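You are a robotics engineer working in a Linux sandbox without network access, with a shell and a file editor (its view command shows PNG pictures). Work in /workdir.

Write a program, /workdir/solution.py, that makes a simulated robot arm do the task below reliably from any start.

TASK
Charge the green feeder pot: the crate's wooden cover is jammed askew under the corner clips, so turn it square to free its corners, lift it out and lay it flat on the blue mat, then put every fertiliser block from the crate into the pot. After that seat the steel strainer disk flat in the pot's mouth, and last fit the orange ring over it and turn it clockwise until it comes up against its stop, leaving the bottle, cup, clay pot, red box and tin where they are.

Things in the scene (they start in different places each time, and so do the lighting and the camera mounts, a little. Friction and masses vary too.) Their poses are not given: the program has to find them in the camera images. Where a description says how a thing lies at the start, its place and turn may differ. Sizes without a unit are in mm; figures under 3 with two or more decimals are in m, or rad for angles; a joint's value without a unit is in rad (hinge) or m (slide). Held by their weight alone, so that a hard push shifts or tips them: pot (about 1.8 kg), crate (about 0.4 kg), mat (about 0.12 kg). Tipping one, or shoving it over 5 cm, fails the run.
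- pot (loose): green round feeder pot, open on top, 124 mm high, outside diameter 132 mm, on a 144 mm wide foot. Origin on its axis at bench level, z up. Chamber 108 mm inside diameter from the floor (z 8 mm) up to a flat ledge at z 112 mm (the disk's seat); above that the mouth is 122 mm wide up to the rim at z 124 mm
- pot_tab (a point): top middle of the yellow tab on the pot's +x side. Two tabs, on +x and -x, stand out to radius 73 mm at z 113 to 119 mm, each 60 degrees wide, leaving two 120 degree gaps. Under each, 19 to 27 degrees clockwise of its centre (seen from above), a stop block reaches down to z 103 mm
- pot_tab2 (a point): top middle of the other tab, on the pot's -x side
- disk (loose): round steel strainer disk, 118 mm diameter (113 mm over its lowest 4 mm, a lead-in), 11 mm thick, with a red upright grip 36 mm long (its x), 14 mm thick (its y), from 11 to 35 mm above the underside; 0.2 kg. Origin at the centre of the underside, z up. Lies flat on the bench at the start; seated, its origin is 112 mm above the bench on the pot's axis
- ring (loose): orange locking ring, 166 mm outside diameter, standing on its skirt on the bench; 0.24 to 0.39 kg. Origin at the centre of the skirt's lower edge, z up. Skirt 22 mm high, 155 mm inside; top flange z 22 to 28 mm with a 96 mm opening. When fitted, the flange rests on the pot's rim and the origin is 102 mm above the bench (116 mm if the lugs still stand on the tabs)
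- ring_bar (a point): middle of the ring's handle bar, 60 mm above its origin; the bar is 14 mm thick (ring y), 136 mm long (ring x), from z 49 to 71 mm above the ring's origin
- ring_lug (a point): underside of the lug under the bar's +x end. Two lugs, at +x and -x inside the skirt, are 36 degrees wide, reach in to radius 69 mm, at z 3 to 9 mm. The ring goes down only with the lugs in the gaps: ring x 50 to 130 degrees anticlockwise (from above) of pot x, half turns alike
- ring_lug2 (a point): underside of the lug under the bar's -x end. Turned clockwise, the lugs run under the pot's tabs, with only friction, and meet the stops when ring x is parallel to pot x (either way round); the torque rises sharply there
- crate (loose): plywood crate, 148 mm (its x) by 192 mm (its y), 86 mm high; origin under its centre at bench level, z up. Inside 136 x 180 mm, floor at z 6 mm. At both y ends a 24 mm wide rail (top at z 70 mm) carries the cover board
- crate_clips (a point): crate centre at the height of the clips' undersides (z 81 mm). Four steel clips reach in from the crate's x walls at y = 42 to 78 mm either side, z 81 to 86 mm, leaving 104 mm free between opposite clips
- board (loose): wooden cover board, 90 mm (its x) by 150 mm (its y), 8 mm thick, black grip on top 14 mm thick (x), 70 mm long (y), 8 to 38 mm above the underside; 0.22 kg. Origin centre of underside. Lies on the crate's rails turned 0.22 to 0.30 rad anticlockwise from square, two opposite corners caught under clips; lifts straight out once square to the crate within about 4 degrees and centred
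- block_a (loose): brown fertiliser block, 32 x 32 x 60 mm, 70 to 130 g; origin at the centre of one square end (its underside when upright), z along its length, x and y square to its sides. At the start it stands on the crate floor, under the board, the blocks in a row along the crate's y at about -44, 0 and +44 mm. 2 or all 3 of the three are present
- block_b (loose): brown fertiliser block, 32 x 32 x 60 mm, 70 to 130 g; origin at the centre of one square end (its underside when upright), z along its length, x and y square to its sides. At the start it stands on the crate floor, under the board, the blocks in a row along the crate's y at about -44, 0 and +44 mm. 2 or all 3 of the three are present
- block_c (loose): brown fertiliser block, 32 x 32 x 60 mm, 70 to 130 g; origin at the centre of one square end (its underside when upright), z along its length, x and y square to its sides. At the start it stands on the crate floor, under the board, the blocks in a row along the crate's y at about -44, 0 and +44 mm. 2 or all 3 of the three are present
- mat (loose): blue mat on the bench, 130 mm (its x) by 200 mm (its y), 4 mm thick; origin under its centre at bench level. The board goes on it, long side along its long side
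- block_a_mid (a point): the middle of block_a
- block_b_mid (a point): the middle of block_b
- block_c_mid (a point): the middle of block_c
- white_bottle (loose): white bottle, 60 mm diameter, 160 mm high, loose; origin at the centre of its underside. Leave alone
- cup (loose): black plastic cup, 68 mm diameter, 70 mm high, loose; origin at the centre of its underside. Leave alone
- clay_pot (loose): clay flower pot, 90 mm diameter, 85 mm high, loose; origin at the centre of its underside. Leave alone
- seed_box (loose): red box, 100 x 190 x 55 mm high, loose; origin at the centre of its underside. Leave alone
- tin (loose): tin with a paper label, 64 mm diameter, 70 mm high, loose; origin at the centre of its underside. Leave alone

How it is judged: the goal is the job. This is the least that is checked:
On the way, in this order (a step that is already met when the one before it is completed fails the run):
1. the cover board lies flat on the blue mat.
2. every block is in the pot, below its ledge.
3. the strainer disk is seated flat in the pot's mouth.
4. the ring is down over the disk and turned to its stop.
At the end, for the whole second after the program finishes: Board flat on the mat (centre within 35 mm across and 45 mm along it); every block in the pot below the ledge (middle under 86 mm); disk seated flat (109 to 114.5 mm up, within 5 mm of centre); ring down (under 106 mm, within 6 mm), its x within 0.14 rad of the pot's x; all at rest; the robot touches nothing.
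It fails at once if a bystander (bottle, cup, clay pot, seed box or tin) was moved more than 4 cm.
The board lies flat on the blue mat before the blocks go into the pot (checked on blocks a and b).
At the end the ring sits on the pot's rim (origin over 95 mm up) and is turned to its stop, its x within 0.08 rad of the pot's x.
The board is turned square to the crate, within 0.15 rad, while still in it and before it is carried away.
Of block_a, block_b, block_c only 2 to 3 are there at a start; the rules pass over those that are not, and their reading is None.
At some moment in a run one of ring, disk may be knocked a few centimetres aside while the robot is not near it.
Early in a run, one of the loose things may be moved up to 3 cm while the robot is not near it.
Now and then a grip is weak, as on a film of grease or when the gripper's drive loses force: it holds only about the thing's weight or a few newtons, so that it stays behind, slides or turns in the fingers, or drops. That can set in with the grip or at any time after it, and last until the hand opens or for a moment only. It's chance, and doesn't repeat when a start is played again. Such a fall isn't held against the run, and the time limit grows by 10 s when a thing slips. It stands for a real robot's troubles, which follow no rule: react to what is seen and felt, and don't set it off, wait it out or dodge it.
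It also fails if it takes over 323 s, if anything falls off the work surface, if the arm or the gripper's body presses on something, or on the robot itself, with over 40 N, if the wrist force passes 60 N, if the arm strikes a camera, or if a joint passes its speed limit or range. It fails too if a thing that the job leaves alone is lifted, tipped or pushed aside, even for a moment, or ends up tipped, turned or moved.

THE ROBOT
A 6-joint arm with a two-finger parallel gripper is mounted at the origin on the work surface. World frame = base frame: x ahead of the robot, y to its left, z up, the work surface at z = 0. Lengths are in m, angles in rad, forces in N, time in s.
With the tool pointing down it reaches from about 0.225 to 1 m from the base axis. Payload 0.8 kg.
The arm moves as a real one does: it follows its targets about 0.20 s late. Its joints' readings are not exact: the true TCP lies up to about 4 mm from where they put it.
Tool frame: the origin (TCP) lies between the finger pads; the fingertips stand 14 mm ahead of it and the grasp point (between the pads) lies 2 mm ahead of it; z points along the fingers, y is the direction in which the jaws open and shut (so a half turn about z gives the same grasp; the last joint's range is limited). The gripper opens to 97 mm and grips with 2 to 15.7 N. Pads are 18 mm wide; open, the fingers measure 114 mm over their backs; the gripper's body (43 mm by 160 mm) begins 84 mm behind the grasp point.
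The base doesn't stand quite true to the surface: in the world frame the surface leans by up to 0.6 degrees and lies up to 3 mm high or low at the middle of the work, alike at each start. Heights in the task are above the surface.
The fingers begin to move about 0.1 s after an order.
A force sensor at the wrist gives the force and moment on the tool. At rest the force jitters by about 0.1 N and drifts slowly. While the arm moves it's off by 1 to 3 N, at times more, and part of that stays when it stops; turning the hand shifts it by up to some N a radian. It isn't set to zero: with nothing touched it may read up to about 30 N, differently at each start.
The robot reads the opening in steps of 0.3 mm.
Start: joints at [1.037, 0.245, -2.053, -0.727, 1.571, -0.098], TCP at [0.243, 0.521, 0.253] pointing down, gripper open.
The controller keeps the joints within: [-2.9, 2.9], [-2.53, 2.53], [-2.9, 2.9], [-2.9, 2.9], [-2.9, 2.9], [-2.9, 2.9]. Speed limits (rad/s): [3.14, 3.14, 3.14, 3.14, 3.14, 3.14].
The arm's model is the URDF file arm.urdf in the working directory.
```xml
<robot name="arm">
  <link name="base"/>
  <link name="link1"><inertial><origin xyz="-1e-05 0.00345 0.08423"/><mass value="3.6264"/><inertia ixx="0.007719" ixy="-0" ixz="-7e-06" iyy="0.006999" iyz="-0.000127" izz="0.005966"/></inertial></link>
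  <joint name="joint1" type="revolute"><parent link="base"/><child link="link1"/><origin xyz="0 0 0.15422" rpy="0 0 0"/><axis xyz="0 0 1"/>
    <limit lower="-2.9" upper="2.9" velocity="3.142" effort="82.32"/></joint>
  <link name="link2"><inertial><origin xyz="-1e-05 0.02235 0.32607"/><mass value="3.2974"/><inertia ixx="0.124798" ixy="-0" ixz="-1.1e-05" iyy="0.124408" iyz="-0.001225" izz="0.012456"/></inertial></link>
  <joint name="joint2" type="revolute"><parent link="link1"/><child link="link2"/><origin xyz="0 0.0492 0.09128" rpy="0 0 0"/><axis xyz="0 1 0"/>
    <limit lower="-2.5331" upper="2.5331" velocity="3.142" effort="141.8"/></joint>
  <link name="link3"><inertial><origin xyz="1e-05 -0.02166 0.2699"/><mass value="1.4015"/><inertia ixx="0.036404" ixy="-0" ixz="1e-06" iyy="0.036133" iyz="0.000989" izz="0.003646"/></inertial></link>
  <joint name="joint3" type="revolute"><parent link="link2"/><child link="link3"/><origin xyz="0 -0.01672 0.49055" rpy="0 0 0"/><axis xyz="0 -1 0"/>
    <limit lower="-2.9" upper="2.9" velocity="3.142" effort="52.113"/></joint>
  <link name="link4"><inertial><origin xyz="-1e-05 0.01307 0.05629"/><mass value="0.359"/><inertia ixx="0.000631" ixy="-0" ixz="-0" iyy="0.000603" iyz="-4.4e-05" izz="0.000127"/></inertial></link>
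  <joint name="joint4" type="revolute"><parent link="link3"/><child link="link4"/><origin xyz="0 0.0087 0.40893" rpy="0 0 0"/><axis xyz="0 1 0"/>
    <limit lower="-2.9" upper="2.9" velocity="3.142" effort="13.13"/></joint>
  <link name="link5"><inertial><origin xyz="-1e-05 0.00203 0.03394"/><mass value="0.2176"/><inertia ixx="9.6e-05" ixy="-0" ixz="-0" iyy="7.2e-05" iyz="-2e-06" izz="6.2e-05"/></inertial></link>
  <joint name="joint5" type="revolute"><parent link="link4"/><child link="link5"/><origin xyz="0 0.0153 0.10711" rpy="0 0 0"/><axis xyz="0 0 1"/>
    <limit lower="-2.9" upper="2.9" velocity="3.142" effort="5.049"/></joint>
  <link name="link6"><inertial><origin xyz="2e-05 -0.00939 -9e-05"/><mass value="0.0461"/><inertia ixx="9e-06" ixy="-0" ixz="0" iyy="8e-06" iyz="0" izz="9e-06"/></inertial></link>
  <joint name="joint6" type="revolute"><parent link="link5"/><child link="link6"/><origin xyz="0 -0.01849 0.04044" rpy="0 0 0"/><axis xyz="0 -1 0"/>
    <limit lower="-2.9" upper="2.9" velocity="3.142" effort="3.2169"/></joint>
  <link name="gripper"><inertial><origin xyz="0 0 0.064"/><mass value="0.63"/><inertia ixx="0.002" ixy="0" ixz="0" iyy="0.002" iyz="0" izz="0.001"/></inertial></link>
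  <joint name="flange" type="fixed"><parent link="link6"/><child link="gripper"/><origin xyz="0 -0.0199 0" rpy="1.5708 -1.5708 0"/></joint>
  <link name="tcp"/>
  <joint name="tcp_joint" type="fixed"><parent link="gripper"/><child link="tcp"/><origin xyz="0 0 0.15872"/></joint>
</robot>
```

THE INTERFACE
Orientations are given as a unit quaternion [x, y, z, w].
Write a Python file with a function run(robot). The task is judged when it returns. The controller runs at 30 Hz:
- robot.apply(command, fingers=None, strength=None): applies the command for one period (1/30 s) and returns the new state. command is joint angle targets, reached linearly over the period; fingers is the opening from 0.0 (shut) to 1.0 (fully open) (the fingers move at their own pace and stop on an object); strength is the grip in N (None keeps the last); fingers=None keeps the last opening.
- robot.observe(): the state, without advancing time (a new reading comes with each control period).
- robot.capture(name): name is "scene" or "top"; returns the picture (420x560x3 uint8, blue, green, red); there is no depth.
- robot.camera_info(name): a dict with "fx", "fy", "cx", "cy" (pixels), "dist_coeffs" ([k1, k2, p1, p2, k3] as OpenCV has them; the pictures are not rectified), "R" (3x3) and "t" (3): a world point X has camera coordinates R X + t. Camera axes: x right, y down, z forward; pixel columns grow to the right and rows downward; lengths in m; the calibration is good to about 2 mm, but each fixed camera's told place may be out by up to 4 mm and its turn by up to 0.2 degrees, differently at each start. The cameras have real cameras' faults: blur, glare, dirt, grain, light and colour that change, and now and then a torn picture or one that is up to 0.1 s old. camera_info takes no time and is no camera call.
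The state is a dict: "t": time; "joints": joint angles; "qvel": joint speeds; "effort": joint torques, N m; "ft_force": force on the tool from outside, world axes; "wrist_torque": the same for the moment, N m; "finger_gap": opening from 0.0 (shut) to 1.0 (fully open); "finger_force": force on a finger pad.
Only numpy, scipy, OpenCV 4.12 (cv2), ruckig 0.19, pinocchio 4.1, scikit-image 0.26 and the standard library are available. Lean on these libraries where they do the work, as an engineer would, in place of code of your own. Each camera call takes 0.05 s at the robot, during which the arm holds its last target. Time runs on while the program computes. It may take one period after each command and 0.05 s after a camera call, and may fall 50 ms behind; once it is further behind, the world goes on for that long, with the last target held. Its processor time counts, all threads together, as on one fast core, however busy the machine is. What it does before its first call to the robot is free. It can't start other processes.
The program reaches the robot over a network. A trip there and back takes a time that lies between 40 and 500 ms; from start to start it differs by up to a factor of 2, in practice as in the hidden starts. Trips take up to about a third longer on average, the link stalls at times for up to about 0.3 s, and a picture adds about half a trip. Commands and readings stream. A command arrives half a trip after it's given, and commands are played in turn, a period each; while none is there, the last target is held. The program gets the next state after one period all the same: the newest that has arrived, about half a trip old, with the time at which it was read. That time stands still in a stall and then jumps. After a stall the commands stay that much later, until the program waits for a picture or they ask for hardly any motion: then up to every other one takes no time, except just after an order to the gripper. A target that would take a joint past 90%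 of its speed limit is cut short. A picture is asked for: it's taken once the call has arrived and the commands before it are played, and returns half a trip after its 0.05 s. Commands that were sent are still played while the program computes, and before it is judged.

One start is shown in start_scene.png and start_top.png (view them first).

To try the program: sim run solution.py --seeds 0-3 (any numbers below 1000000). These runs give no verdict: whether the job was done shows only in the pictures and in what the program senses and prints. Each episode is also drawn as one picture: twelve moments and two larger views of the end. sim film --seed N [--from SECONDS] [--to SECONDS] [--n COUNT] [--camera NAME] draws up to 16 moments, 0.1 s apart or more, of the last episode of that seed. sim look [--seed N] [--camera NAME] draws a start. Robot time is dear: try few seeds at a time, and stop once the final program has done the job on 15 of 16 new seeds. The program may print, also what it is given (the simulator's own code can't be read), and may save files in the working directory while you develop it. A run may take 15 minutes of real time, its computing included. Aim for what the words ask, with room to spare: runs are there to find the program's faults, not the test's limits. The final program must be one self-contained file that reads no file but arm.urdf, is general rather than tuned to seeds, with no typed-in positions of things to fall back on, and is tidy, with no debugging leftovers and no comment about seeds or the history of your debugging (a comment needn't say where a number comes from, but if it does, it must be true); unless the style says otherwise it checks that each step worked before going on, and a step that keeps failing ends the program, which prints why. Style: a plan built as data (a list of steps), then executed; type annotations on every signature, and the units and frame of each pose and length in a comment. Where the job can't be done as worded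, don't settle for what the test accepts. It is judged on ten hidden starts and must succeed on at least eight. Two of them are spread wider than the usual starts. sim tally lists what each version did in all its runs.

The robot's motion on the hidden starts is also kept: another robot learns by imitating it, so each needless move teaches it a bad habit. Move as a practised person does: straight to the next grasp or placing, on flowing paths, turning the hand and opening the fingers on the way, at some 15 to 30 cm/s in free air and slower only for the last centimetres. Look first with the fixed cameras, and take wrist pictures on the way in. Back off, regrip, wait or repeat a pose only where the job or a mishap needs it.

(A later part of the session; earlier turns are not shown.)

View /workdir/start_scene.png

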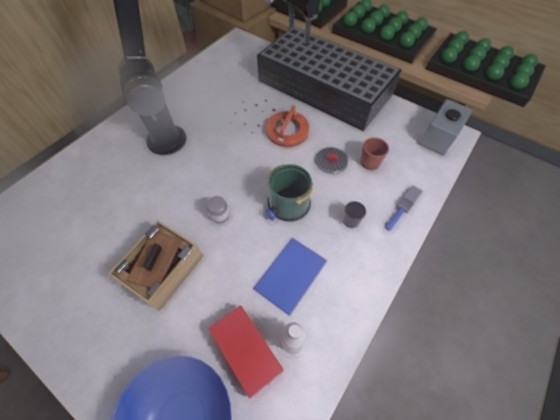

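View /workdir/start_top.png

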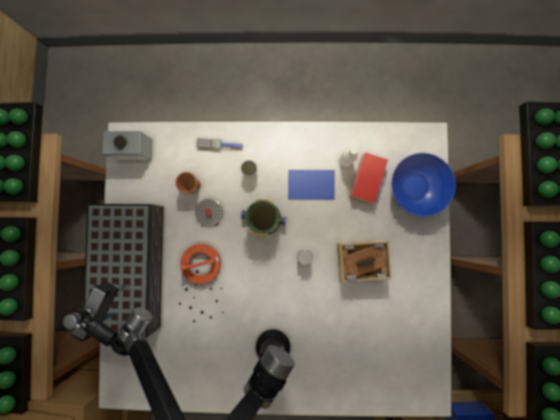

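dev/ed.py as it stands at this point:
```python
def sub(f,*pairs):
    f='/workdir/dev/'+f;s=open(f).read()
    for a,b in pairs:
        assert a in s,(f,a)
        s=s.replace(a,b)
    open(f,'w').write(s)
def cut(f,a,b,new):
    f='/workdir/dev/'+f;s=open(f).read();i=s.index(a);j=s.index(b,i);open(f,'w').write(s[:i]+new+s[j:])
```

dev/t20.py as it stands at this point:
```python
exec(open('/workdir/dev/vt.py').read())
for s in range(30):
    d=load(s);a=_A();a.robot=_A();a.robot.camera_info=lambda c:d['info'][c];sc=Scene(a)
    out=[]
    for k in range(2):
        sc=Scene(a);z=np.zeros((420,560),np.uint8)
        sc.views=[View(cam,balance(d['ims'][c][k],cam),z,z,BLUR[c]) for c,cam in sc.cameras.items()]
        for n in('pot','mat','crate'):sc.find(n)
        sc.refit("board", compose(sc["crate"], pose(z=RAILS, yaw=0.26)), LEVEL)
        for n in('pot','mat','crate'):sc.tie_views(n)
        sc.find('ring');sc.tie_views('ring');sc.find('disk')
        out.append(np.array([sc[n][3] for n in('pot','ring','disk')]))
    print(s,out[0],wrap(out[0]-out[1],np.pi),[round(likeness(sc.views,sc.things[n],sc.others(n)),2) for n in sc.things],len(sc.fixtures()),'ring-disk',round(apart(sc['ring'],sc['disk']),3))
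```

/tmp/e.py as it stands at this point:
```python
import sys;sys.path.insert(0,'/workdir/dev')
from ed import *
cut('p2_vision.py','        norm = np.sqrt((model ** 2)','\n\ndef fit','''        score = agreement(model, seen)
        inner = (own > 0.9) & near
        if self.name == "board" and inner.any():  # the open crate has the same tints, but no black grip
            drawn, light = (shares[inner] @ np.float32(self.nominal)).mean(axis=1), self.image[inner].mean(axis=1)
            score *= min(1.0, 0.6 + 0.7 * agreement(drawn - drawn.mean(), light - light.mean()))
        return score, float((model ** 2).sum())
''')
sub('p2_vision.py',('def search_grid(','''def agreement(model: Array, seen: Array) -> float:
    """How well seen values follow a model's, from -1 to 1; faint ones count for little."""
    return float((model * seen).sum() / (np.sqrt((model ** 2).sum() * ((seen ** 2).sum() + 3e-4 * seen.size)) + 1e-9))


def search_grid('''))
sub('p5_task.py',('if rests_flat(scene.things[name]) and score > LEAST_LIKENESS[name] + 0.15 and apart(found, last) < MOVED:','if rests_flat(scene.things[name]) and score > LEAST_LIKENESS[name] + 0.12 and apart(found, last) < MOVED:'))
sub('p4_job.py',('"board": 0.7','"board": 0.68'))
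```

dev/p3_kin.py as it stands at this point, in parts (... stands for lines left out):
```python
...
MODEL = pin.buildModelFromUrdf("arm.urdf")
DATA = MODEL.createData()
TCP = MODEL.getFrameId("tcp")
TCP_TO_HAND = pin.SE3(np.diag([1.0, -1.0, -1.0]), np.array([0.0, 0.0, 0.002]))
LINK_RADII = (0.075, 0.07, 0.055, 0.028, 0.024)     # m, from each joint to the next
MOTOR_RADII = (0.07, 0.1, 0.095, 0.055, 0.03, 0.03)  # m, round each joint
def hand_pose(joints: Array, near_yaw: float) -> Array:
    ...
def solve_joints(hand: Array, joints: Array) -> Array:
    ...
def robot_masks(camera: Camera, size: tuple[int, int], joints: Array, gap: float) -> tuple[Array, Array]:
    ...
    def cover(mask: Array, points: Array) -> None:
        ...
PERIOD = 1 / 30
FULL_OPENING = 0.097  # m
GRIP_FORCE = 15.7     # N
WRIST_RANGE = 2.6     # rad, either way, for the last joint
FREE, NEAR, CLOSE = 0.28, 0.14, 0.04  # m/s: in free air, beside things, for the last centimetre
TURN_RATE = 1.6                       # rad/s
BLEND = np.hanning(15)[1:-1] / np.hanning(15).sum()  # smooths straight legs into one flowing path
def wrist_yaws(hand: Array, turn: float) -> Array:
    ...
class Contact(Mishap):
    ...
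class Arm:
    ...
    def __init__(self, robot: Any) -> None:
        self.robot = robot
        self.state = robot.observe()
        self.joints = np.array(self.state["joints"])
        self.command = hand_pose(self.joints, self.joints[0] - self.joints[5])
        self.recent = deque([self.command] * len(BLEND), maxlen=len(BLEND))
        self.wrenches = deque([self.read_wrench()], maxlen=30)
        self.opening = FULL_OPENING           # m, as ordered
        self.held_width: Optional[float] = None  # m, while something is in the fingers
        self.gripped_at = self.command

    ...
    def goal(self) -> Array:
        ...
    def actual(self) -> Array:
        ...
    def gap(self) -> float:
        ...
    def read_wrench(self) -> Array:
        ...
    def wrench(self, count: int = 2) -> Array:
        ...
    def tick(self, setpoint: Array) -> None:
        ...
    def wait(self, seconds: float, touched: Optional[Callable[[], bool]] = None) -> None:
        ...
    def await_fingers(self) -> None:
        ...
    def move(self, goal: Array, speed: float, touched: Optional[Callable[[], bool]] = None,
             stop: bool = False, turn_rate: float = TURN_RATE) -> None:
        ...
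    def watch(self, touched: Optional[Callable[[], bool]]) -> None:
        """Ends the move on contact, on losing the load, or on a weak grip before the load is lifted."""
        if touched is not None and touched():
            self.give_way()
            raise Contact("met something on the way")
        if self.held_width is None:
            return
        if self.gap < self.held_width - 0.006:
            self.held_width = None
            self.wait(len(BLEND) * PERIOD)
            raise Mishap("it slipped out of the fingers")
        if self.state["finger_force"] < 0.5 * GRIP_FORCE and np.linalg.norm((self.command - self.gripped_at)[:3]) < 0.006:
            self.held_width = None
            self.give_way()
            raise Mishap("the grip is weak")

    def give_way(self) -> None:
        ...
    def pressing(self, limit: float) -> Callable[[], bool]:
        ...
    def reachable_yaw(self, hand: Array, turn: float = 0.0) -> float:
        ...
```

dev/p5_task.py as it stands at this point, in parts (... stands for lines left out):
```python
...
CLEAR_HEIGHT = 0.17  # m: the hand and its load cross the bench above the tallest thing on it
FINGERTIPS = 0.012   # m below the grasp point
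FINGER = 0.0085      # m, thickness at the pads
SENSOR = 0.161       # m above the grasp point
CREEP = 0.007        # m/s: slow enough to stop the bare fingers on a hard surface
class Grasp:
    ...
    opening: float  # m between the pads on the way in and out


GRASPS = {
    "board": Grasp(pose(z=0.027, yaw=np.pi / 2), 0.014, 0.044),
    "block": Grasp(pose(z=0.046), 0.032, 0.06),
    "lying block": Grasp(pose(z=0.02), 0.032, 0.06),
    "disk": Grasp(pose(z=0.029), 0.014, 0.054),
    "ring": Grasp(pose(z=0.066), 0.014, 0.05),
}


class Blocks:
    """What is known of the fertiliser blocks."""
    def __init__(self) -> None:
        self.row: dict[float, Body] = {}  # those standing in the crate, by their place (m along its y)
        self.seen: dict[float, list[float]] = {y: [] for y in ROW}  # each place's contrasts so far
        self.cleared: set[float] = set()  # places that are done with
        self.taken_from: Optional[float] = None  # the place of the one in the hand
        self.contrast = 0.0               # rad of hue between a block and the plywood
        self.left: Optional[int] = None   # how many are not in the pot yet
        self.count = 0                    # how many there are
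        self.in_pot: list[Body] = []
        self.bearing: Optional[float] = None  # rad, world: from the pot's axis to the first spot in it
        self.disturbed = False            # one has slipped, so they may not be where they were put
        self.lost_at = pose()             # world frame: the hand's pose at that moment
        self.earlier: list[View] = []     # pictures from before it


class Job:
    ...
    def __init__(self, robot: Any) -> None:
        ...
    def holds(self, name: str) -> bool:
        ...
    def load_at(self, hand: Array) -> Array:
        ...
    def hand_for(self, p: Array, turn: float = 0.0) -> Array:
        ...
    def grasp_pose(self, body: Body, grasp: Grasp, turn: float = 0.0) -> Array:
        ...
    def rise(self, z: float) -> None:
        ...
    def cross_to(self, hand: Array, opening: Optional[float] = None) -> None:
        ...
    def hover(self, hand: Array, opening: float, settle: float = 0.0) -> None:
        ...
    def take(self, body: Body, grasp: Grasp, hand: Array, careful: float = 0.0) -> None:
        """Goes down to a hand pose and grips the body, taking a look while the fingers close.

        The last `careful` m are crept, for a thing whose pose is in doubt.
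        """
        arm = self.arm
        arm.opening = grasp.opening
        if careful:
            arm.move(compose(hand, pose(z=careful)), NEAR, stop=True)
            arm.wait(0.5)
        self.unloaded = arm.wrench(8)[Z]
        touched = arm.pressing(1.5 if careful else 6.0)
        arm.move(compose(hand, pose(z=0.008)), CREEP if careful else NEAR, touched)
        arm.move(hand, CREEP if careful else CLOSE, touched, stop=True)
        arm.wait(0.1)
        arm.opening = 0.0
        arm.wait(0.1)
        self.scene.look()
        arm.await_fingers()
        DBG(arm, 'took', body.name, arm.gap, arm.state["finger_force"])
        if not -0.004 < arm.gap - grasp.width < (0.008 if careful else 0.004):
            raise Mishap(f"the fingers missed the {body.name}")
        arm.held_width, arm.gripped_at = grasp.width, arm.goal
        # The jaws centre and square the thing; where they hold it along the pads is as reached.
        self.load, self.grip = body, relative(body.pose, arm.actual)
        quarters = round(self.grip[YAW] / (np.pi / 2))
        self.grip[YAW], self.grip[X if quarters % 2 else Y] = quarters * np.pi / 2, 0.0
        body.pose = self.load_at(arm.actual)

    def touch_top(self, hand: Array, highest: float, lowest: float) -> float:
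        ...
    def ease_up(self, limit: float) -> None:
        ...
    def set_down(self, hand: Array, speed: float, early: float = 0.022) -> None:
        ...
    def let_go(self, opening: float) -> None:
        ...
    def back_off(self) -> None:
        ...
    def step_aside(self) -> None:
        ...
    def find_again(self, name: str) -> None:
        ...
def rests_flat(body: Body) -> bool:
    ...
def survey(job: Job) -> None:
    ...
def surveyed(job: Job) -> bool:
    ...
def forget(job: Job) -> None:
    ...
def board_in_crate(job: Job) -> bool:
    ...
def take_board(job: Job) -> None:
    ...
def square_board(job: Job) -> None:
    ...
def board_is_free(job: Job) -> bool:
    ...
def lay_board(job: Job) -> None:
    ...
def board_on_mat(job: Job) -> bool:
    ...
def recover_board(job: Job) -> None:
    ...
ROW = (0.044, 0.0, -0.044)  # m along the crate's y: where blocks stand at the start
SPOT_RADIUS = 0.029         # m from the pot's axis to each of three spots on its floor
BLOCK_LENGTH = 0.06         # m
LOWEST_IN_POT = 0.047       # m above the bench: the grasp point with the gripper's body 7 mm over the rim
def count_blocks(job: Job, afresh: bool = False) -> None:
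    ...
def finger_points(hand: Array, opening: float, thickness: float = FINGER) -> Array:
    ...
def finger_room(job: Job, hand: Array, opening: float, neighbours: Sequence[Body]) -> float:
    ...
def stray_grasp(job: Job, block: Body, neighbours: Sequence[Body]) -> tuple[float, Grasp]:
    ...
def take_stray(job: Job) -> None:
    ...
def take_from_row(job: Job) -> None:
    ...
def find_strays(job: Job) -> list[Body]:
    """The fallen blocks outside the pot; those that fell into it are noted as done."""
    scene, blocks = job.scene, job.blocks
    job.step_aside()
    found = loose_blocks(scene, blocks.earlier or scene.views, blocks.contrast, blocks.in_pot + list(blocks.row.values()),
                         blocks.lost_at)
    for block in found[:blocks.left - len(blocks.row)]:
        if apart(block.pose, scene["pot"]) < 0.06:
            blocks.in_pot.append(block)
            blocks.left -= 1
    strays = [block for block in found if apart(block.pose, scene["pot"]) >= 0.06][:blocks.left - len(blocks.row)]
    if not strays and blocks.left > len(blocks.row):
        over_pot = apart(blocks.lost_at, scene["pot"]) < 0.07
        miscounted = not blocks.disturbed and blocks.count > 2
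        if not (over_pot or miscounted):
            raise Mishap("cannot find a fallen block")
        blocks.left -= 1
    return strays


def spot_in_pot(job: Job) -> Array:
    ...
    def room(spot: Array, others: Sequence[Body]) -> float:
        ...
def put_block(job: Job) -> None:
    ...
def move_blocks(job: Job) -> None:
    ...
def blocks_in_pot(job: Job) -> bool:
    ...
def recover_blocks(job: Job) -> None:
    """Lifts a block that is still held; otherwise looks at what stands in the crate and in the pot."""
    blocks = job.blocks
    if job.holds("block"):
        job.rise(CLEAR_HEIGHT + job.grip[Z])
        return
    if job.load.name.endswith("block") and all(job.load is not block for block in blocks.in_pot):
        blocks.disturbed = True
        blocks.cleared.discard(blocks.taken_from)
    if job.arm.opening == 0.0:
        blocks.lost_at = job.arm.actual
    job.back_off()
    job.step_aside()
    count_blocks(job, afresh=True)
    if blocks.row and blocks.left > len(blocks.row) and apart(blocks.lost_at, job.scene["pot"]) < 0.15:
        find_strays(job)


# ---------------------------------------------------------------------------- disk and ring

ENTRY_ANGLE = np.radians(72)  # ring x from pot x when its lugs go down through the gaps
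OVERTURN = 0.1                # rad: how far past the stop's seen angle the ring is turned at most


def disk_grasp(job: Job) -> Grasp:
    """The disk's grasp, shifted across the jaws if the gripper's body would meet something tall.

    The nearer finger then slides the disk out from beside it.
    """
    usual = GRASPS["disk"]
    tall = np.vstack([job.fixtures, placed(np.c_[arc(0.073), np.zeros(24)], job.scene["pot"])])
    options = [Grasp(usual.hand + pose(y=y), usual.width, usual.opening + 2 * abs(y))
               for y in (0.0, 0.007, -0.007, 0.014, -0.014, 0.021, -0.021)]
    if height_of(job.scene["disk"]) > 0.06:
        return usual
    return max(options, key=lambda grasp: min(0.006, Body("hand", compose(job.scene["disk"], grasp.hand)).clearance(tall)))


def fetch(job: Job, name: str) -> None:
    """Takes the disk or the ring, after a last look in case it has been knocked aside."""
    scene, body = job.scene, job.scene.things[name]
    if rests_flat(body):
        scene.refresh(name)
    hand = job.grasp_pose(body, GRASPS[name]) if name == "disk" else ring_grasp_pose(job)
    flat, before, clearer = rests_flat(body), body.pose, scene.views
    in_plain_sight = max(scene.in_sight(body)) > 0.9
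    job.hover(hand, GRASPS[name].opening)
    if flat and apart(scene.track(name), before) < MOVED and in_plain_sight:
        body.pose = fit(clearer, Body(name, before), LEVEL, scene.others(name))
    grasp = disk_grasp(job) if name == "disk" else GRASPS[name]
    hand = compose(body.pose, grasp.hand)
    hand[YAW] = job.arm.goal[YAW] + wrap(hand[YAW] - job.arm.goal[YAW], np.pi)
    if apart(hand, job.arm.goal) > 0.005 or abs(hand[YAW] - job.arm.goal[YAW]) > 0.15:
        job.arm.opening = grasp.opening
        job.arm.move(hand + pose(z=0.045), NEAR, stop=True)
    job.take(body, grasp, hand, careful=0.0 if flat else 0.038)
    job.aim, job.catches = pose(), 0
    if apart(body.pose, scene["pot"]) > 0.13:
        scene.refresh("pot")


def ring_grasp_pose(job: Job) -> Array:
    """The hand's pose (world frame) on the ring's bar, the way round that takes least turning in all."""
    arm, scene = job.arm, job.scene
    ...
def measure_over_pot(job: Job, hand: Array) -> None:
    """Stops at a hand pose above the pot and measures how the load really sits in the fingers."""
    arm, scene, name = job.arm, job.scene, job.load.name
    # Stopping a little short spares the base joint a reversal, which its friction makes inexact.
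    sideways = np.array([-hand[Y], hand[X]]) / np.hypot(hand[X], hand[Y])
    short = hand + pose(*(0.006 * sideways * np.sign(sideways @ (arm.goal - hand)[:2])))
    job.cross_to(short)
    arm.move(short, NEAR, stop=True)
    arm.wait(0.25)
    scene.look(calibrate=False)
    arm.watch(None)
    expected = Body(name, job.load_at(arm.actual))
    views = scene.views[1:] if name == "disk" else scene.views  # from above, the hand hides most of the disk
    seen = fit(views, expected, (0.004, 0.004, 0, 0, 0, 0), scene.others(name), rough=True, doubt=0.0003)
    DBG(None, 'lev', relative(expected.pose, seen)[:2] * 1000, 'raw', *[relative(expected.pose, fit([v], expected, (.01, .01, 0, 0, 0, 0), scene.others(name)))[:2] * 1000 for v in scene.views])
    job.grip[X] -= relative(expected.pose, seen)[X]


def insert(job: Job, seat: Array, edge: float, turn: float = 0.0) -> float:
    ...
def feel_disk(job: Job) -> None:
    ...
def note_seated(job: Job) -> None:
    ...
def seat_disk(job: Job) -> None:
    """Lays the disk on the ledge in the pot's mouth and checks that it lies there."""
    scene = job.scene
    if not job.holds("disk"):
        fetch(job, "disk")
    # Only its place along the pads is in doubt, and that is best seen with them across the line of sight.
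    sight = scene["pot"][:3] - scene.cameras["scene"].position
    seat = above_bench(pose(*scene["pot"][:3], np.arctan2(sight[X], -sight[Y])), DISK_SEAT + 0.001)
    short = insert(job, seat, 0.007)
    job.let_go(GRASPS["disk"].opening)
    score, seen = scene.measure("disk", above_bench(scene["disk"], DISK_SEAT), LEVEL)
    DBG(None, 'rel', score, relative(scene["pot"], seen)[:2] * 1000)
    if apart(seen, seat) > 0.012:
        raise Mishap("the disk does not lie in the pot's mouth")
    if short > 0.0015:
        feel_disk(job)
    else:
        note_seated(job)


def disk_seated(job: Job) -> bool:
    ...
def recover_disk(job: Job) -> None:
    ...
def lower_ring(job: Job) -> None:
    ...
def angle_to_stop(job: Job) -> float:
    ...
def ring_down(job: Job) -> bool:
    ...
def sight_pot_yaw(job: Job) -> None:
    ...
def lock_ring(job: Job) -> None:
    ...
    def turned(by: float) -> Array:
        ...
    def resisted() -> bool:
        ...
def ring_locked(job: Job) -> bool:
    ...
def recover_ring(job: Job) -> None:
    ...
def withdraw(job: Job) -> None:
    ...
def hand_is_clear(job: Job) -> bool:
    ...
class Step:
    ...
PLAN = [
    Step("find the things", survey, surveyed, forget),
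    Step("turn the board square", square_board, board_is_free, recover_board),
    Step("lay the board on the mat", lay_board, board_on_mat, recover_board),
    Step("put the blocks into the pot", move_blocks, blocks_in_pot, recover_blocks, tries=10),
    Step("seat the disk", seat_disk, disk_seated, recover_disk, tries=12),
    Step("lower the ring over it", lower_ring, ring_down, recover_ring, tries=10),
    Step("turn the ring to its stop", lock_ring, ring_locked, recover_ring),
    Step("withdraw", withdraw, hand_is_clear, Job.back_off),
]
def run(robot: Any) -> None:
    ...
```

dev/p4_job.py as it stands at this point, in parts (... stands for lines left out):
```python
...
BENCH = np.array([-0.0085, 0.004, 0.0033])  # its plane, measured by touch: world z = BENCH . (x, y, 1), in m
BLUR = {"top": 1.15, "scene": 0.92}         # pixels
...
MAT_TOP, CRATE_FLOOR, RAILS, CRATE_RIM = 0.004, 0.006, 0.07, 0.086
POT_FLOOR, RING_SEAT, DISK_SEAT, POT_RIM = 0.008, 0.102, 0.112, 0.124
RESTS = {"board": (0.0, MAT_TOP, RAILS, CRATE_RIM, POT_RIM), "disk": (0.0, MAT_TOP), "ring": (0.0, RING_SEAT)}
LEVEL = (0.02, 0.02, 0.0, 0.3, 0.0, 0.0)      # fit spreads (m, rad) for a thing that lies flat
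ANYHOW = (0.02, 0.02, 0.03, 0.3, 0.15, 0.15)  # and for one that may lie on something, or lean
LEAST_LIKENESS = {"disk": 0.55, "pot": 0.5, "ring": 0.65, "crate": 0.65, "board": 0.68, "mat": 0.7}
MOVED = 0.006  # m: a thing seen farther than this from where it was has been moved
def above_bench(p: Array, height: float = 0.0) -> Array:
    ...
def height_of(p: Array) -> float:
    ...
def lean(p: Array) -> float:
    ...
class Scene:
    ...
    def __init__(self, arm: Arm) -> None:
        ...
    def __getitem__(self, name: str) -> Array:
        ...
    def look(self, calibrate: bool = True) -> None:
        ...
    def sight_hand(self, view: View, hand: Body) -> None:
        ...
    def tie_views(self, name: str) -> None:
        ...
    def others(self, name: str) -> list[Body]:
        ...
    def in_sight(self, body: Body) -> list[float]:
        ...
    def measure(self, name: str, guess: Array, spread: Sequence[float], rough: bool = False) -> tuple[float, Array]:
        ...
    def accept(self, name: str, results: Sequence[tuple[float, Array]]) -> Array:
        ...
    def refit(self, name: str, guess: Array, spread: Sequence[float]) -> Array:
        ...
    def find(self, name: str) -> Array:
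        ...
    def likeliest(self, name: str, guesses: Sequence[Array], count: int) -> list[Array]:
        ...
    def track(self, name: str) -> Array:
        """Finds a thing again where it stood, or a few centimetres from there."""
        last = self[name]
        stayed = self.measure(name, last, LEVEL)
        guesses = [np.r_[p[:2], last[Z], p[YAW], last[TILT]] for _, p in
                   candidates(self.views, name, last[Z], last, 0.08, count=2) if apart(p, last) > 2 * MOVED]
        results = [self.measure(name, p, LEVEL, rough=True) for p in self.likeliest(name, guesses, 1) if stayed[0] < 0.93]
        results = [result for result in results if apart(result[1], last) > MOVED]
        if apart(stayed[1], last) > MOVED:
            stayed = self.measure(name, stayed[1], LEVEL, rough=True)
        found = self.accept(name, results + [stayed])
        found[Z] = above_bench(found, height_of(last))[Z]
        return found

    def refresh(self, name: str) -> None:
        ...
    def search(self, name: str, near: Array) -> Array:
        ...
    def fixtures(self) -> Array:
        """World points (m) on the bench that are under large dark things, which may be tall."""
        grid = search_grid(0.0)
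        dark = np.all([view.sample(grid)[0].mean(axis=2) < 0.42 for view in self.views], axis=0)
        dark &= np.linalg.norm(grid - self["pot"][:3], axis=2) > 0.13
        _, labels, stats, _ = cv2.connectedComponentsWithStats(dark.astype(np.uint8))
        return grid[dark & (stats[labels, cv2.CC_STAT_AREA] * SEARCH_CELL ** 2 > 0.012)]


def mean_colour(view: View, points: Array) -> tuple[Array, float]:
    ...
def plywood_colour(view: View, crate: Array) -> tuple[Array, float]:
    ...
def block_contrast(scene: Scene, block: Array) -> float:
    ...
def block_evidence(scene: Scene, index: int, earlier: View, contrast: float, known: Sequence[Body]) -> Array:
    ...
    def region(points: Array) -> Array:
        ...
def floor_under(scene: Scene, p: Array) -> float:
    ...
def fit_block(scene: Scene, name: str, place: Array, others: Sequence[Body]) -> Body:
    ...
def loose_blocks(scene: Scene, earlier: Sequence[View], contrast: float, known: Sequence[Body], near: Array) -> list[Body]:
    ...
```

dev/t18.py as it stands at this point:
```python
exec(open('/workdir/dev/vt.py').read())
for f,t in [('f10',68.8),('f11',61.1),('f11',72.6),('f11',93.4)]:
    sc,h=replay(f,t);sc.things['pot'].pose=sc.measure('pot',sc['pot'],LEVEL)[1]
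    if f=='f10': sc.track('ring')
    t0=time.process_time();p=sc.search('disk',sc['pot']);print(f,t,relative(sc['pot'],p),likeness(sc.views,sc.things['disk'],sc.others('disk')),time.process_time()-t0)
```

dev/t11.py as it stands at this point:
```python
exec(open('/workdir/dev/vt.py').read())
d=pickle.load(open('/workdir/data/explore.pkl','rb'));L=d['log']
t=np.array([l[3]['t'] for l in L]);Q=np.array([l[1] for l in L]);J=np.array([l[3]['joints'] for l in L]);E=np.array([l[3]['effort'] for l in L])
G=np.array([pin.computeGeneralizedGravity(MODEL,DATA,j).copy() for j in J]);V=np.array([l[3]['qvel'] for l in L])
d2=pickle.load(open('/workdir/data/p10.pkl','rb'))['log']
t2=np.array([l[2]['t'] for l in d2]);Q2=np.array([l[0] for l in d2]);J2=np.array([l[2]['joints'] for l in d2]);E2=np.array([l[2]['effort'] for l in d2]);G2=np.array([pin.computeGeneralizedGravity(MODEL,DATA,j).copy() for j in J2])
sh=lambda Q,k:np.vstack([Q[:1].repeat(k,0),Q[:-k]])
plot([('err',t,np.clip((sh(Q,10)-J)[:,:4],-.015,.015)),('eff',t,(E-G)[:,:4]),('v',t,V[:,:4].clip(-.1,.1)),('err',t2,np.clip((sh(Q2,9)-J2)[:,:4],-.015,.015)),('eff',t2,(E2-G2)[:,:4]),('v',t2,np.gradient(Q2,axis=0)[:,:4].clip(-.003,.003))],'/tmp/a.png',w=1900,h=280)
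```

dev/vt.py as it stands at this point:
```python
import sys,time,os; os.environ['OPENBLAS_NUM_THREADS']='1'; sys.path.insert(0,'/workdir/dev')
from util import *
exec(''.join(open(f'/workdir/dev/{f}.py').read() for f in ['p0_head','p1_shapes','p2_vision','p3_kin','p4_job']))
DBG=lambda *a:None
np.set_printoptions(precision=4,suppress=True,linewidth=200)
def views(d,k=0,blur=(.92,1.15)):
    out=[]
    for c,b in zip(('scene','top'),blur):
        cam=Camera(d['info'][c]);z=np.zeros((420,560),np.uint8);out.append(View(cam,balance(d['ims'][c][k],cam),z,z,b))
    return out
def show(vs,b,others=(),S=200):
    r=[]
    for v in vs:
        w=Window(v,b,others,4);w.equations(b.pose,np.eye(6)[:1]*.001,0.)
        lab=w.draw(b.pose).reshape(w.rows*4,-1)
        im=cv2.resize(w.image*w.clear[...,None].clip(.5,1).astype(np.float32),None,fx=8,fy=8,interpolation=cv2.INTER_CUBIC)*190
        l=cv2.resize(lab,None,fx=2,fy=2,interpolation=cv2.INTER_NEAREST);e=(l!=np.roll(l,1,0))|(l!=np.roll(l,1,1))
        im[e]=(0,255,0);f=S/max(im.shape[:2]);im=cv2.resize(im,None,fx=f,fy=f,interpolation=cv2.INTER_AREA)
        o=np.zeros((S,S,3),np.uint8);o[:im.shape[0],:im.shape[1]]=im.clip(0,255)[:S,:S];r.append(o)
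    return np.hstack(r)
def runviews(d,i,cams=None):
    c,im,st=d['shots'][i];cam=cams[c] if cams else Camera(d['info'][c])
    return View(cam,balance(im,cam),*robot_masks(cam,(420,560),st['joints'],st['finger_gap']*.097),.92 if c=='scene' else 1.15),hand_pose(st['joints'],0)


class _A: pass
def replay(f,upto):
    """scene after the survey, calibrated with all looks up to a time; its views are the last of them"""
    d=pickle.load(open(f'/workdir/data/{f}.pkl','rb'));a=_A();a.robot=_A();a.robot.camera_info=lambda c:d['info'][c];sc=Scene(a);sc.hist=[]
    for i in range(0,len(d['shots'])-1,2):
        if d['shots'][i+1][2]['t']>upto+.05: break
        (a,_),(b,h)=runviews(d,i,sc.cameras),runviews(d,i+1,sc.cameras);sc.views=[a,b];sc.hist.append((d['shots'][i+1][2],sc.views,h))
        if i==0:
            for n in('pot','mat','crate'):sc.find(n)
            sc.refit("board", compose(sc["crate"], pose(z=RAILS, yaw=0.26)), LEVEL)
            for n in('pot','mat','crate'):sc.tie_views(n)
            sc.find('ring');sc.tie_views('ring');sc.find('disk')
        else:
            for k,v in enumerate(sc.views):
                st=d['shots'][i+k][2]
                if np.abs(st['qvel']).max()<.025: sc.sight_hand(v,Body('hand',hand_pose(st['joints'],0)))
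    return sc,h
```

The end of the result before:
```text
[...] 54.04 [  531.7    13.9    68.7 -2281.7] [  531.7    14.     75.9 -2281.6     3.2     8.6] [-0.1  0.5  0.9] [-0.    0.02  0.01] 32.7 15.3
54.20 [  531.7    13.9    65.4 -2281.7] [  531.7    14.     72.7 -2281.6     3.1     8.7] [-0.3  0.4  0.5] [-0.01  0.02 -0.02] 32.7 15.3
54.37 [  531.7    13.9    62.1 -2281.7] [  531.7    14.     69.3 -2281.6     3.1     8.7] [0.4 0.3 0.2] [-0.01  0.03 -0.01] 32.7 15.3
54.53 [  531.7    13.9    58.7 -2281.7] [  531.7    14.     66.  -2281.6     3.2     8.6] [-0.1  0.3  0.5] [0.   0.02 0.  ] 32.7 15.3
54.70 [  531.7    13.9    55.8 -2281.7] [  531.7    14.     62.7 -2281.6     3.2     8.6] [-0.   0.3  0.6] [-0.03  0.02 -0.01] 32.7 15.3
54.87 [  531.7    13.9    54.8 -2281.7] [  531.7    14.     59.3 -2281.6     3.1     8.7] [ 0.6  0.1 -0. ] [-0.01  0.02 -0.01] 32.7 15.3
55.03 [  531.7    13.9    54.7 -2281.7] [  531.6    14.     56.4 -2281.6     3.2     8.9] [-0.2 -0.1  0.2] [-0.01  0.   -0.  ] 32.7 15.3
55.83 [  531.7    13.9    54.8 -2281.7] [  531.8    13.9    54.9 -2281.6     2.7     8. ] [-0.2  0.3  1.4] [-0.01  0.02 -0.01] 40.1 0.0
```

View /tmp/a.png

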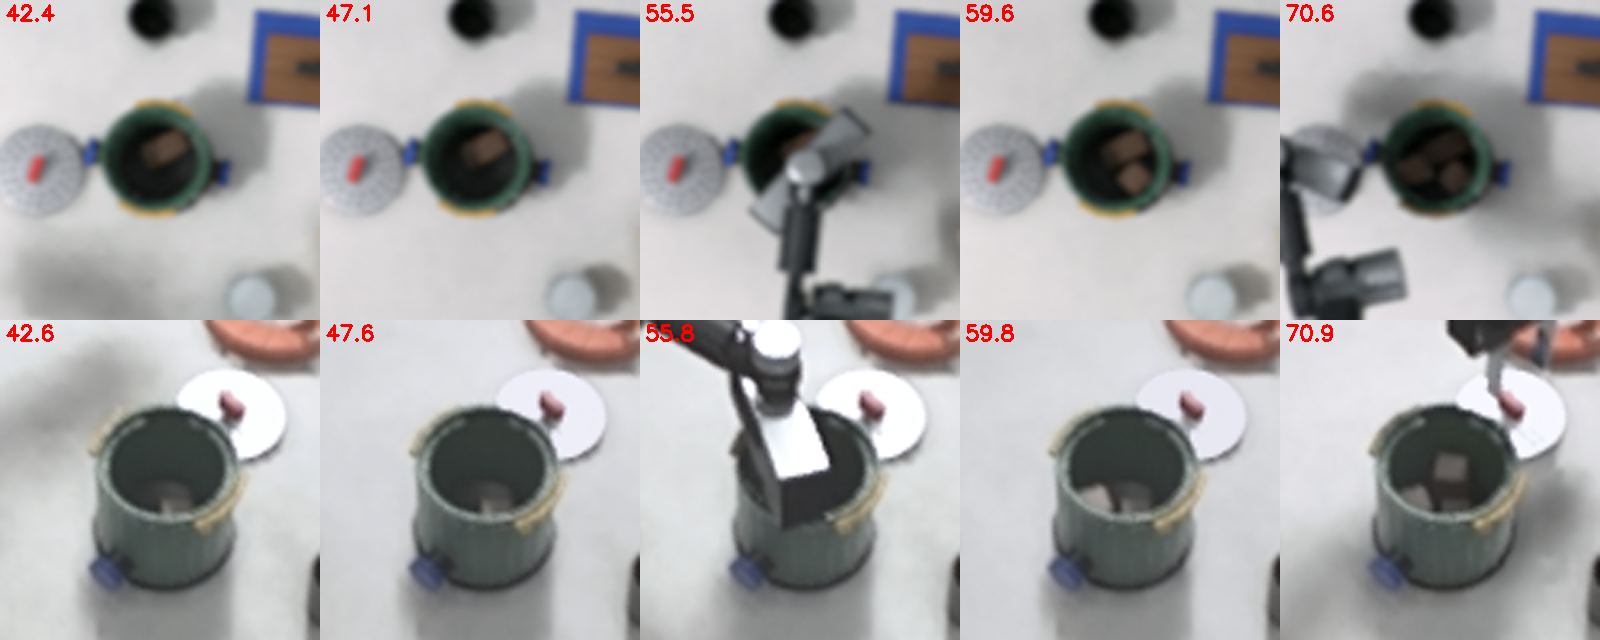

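```bash
cd /workdir; cat > /tmp/e.py <<'E'
import sys;sys.path.insert(0,'/workdir/dev')
from ed import *
f='p5_task.py'
sub('p3_kin.py',('''            self.held_width = None
            self.wait(len(BLEND) * PERIOD)
''','''            # It may lie under the hand now: stop going down, and part the fingers so that they straddle it.
            self.opening, self.held_width, self.lost_at = self.held_width + 0.012, None, self.actual
            self.recent.extend([at_height(p, max(p[Z], self.command[Z])) for p in self.recent])
            self.wait(len(BLEND) * PERIOD)
'''),('''            self.held_width = None
            self.give_way()''','''            self.held_width, self.lost_at = None, self.actual
            self.give_way()'''),
('''        self.gripped_at = self.command
''','''        self.gripped_at = self.command        # where the fingers last closed on something
        self.lost_at = self.command           # where they last lost or missed it
'''))
sub(f,('''        self.lost_at = pose()             # world frame: the hand's pose at that moment
        self.earlier: list[View] = []     # pictures from before it''','''        self.earlier: list[View] = []     # pictures from before that'''),
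('''    if job.arm.opening == 0.0:
        blocks.lost_at = job.arm.actual
''',''),('blocks.lost_at','job.arm.lost_at'),
('''            raise Mishap(f"the fingers missed''','''            arm.lost_at = hand
            raise Mishap(f"the fingers missed'''),
('''    job.grip[X] -= relative(expected.pose, seen)[X]''','''    pads = rotation(arm.actual)[:, X]  # the jaws have centred it, so it can be off only along the pads
    job.grip = relative(expected.pose + pose(*pads * (pads @ (seen - expected.pose)[:3])), arm.actual)'''),
('np.arctan2(sight[X], -sight[Y])), DISK_SEAT','np.arctan2(sight[X], -sight[Y]) - job.grip[YAW]), DISK_SEAT'))
cut(f,'def disk_grasp','    job.take(body, grasp, hand, careful=0.0 if flat','''def disk_grasp(job: Job) -> Grasp:
    """The disk's grasp: the usual one, unless the gripper's body would then meet something tall.

    If so the jaws take the grip by its ends, or off centre, and slide the disk away as they close.
    """
    usual, disk = GRASPS["disk"], job.scene["disk"]
    if height_of(disk) > 0.06:
        return usual
    tall = np.vstack([job.fixtures, placed(np.c_[arc(0.073), np.zeros(24)], job.scene["pot"])])
    options = [Grasp(compose(usual.hand + pose(yaw=yaw), pose(y=y)), width, width + 0.032 + 2 * abs(y))
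               for y in (0.0, 0.007, -0.007, 0.014, -0.014) for yaw, width in ((0.0, usual.width), (np.pi / 2, 0.036))]
    return max(options, key=lambda grasp: min(0.01, Body("hand", compose(disk, grasp.hand)).clearance(tall)))


def fetch(job: Job, name: str) -> None:
    """Takes the disk or the ring, after a last look in case it has been knocked aside."""
    arm, scene, body = job.arm, job.scene, job.scene.things[name]

    def grasp_now() -> tuple[Grasp, Array]:
        grasp = disk_grasp(job) if name == "disk" else GRASPS[name]
        return grasp, job.grasp_pose(body, grasp) if name == "disk" else ring_grasp_pose(job)

    flat = rests_flat(body)
    if flat:
        scene.refresh(name)
    before, clearer, in_plain_sight = body.pose, scene.views, max(scene.in_sight(body)) > 0.9
    grasp, hand = grasp_now()
    job.hover(hand, grasp.opening)
    if flat and apart(scene.track(name), before) < MOVED and in_plain_sight:
        body.pose = fit(clearer, Body(name, before), LEVEL, scene.others(name))
    grasp, hand = grasp_now()
    if apart(hand, arm.goal) > 0.005 or abs(hand[YAW] - arm.goal[YAW]) > 0.15:
        arm.opening = grasp.opening
        arm.move(hand + pose(z=0.05), NEAR, stop=True)
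''')
sub(f,('''    job.let_go(GRASPS["disk"].opening)''','''    job.let_go(job.arm.held_width + 0.03)'''),('0.014, 0.054)','0.014, 0.046)'))
sub('p4_job.py',('''        found = self.accept(name, results + [stayed])''','''        if name == "disk" and apart(stayed[1], last) < MOVED:  # the fingers may hide much of its grip
            stayed = (stayed[0] + 0.15, stayed[1])
        found = self.accept(name, results + [stayed])'''))
E
python /tmp/e.py; sim tally | tail -12; cat > dev/t32.py <<'E'
exec(open('/workdir/dev/vt.py').read())
ims=[]
for s in range(30):
    d=load(s);a=_A();a.robot=_A();a.robot.camera_info=lambda c:d['info'][c];sc=Scene(a);z=np.zeros((420,560),np.uint8)
    sc.views=[View(cam,balance(d['ims'][c][0],cam),z,z,BLUR[c]) for c,cam in sc.cameras.items()]
    g=search_grid(0.);m=np.max([v.sample(g)[0].max(axis=2) for v in sc.views],axis=0)
    im=np.dstack([m<.75,m<.62,m<.5]).astype(np.uint8)*255;im[:,236]=(0,0,255);ims.append(im[::-1,::-1])
cv2.imwrite('/tmp/a.png',np.vstack([np.hstack(ims[i:i+6]) for i in range(0,30,6)]))
E
python dev/t32.py
```

View /tmp/a.png

```text
version 11, dev/cur.py: 4 runs, on seeds 9-12; peak wrist force 62 N, highest fall 1 mm, largest shift of a thing to be left alone 4 mm
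version 12, dev/cur.py: 4 runs, on seeds 9-12; peak wrist force 27 N, highest fall 1 mm, largest shift of a thing to be left alone 3 mm
version 13, dev/cur.py: 4 runs, on seeds 9-12; peak wrist force 8 N, highest fall 0 mm, largest shift of a thing to be left alone 3 mm
version 14, dev/curf.py: 1 runs, on seeds 13; peak wrist force 5 N, highest fall 130 mm, largest shift of a thing to be left alone 4 mm
version 15, dev/curf.py: 1 runs, on seeds 14; peak wrist force 27 N, highest fall 0 mm, largest shift of a thing to be left alone 0 mm
version 16, dev/curf.py: 1 runs, on seeds 14; peak wrist force 60 N, highest fall 53 mm, largest shift of a thing to be left alone 5 mm
version 17, dev/curf.py: 1 runs, on seeds 14; peak wrist force 44 N, highest fall 51 mm, largest shift of a thing to be left alone 1 mm
version 18, dev/curf.py: 1 runs, on seeds 15; peak wrist force 15 N, highest fall 143 mm, largest shift of a thing to be left alone 0 mm
version 19, dev/curf.py: 1 runs, on seeds 16; peak wrist force 23 N, highest fall 38 mm, largest shift of a thing to be left alone 0 mm
version 20, dev/curf.py: 1 runs, on seeds 17; peak wrist force 9 N, highest fall 138 mm, largest shift of a thing to be left alone 0 mm
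version 21, dev/curf.py: 1 runs, on seeds 17; peak wrist force 36 N, highest fall 137 mm, largest shift of a thing to be left alone 0 mm
The program as it stands hasn't run.
```

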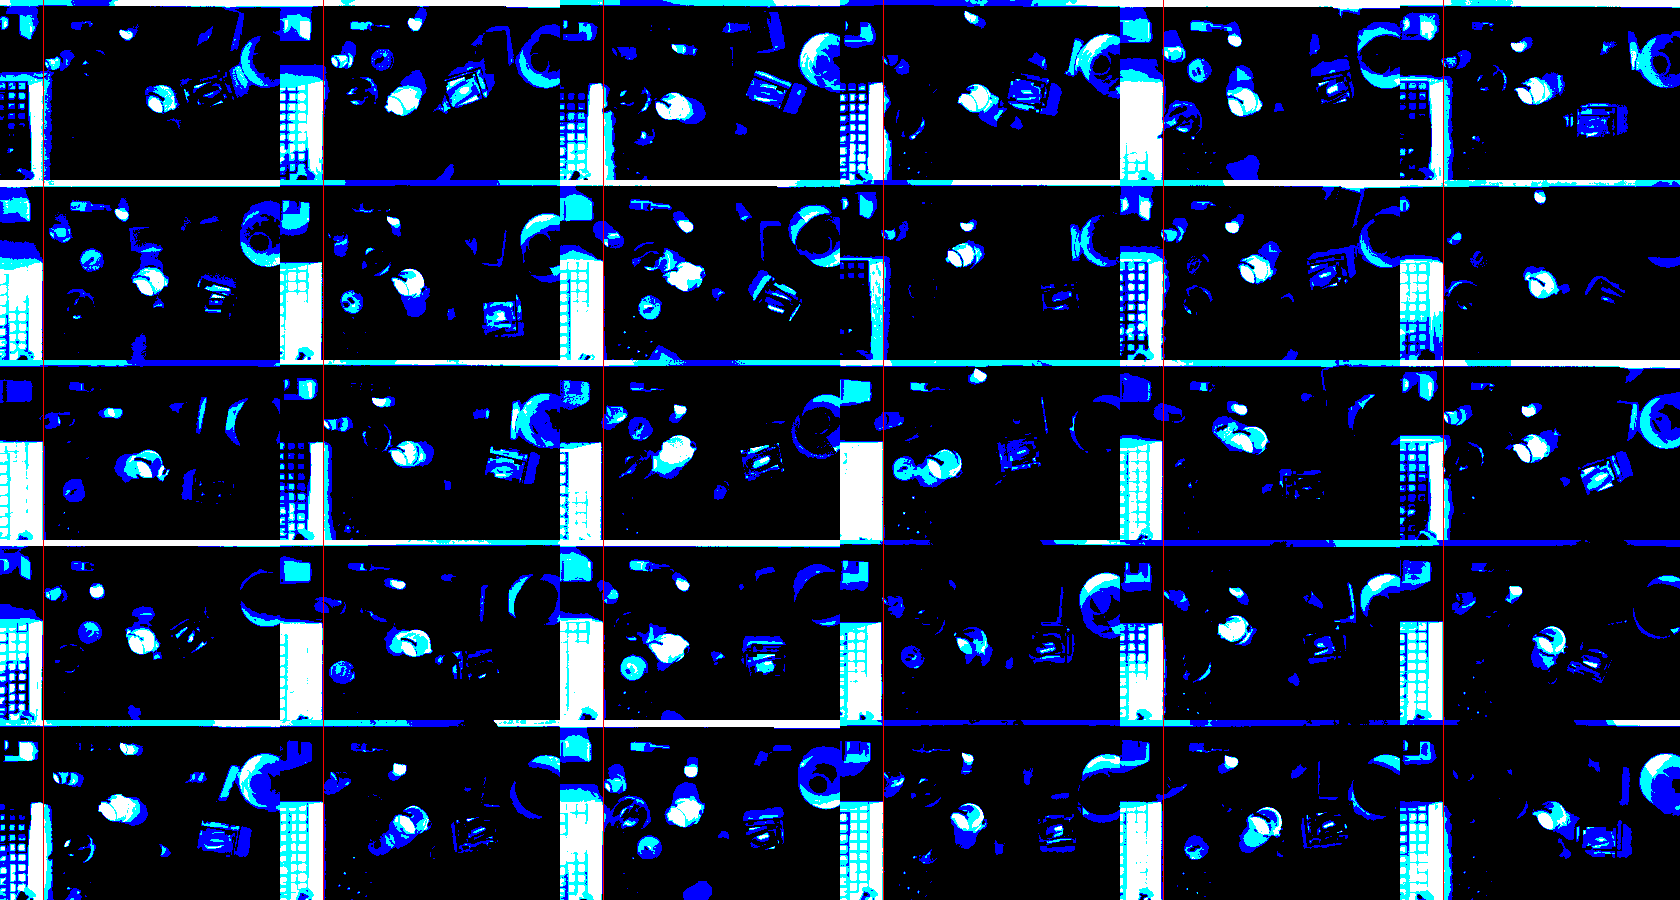

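```bash
cd /workdir; cat > /tmp/e.py <<'E'
import sys;sys.path.insert(0,'/workdir/dev')
from ed import *
sub('p4_job.py',('''view.sample(grid)[0].mean(axis=2) < 0.42''','''view.sample(grid)[0].max(axis=2) < 0.62'''),
('''        dark &= np.linalg.norm(grid - self["pot"][:3], axis=2) > 0.13
''','''        for name, radius in (("pot", 0.13), ("disk", 0.075)):
            dark &= np.linalg.norm(grid - self[name][:3], axis=2) > radius
'''),('> 0.012)]','> 0.009)]'))
E
python /tmp/e.py; python dev/t20.py | awk '{print $(NF-2)}' | tr '\n' ' '; cat > dev/t33.py <<'E'
exec(open('/workdir/dev/vt.py').read())
ims=[]
for f in sys.argv[1:]:
    d=pickle.load(open(f'/workdir/data/{f}.pkl','rb'));S=[i for i,s in enumerate(d['shots']) if s[0]=='scene']
    a=runviews(d,S[0])[0].image;b=runviews(d,S[-1])[0].image;l=lambda x:np.log(cv2.GaussianBlur(x.mean(2),(0,0),.8)+.1)
    D=l(b)-l(a);D-=cv2.GaussianBlur(D,(0,0),6);ims.append(cv2.resize(np.clip(128+D*600,0,255).astype(np.uint8)[60:420,140:500],None,fx=1.5,fy=1.5))
ims+=[ims[0]*0]*(-len(ims)%3)
cv2.imwrite('/tmp/a.png',np.vstack([np.hstack(ims[i:i+3]) for i in range(0,len(ims),3)]))
E
python dev/t33.py f9 f10 f11 f12 g13 g14
```

View /tmp/a.png

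```text
3218 6341 5093 3469 7939 4311 6213 5461 7341 3125 4208 4405 4922 4545 5738 6392 5548 4548 4346 6430 6891 4634 4280 4501 4979 5138 7481 4002 4433 5017
```

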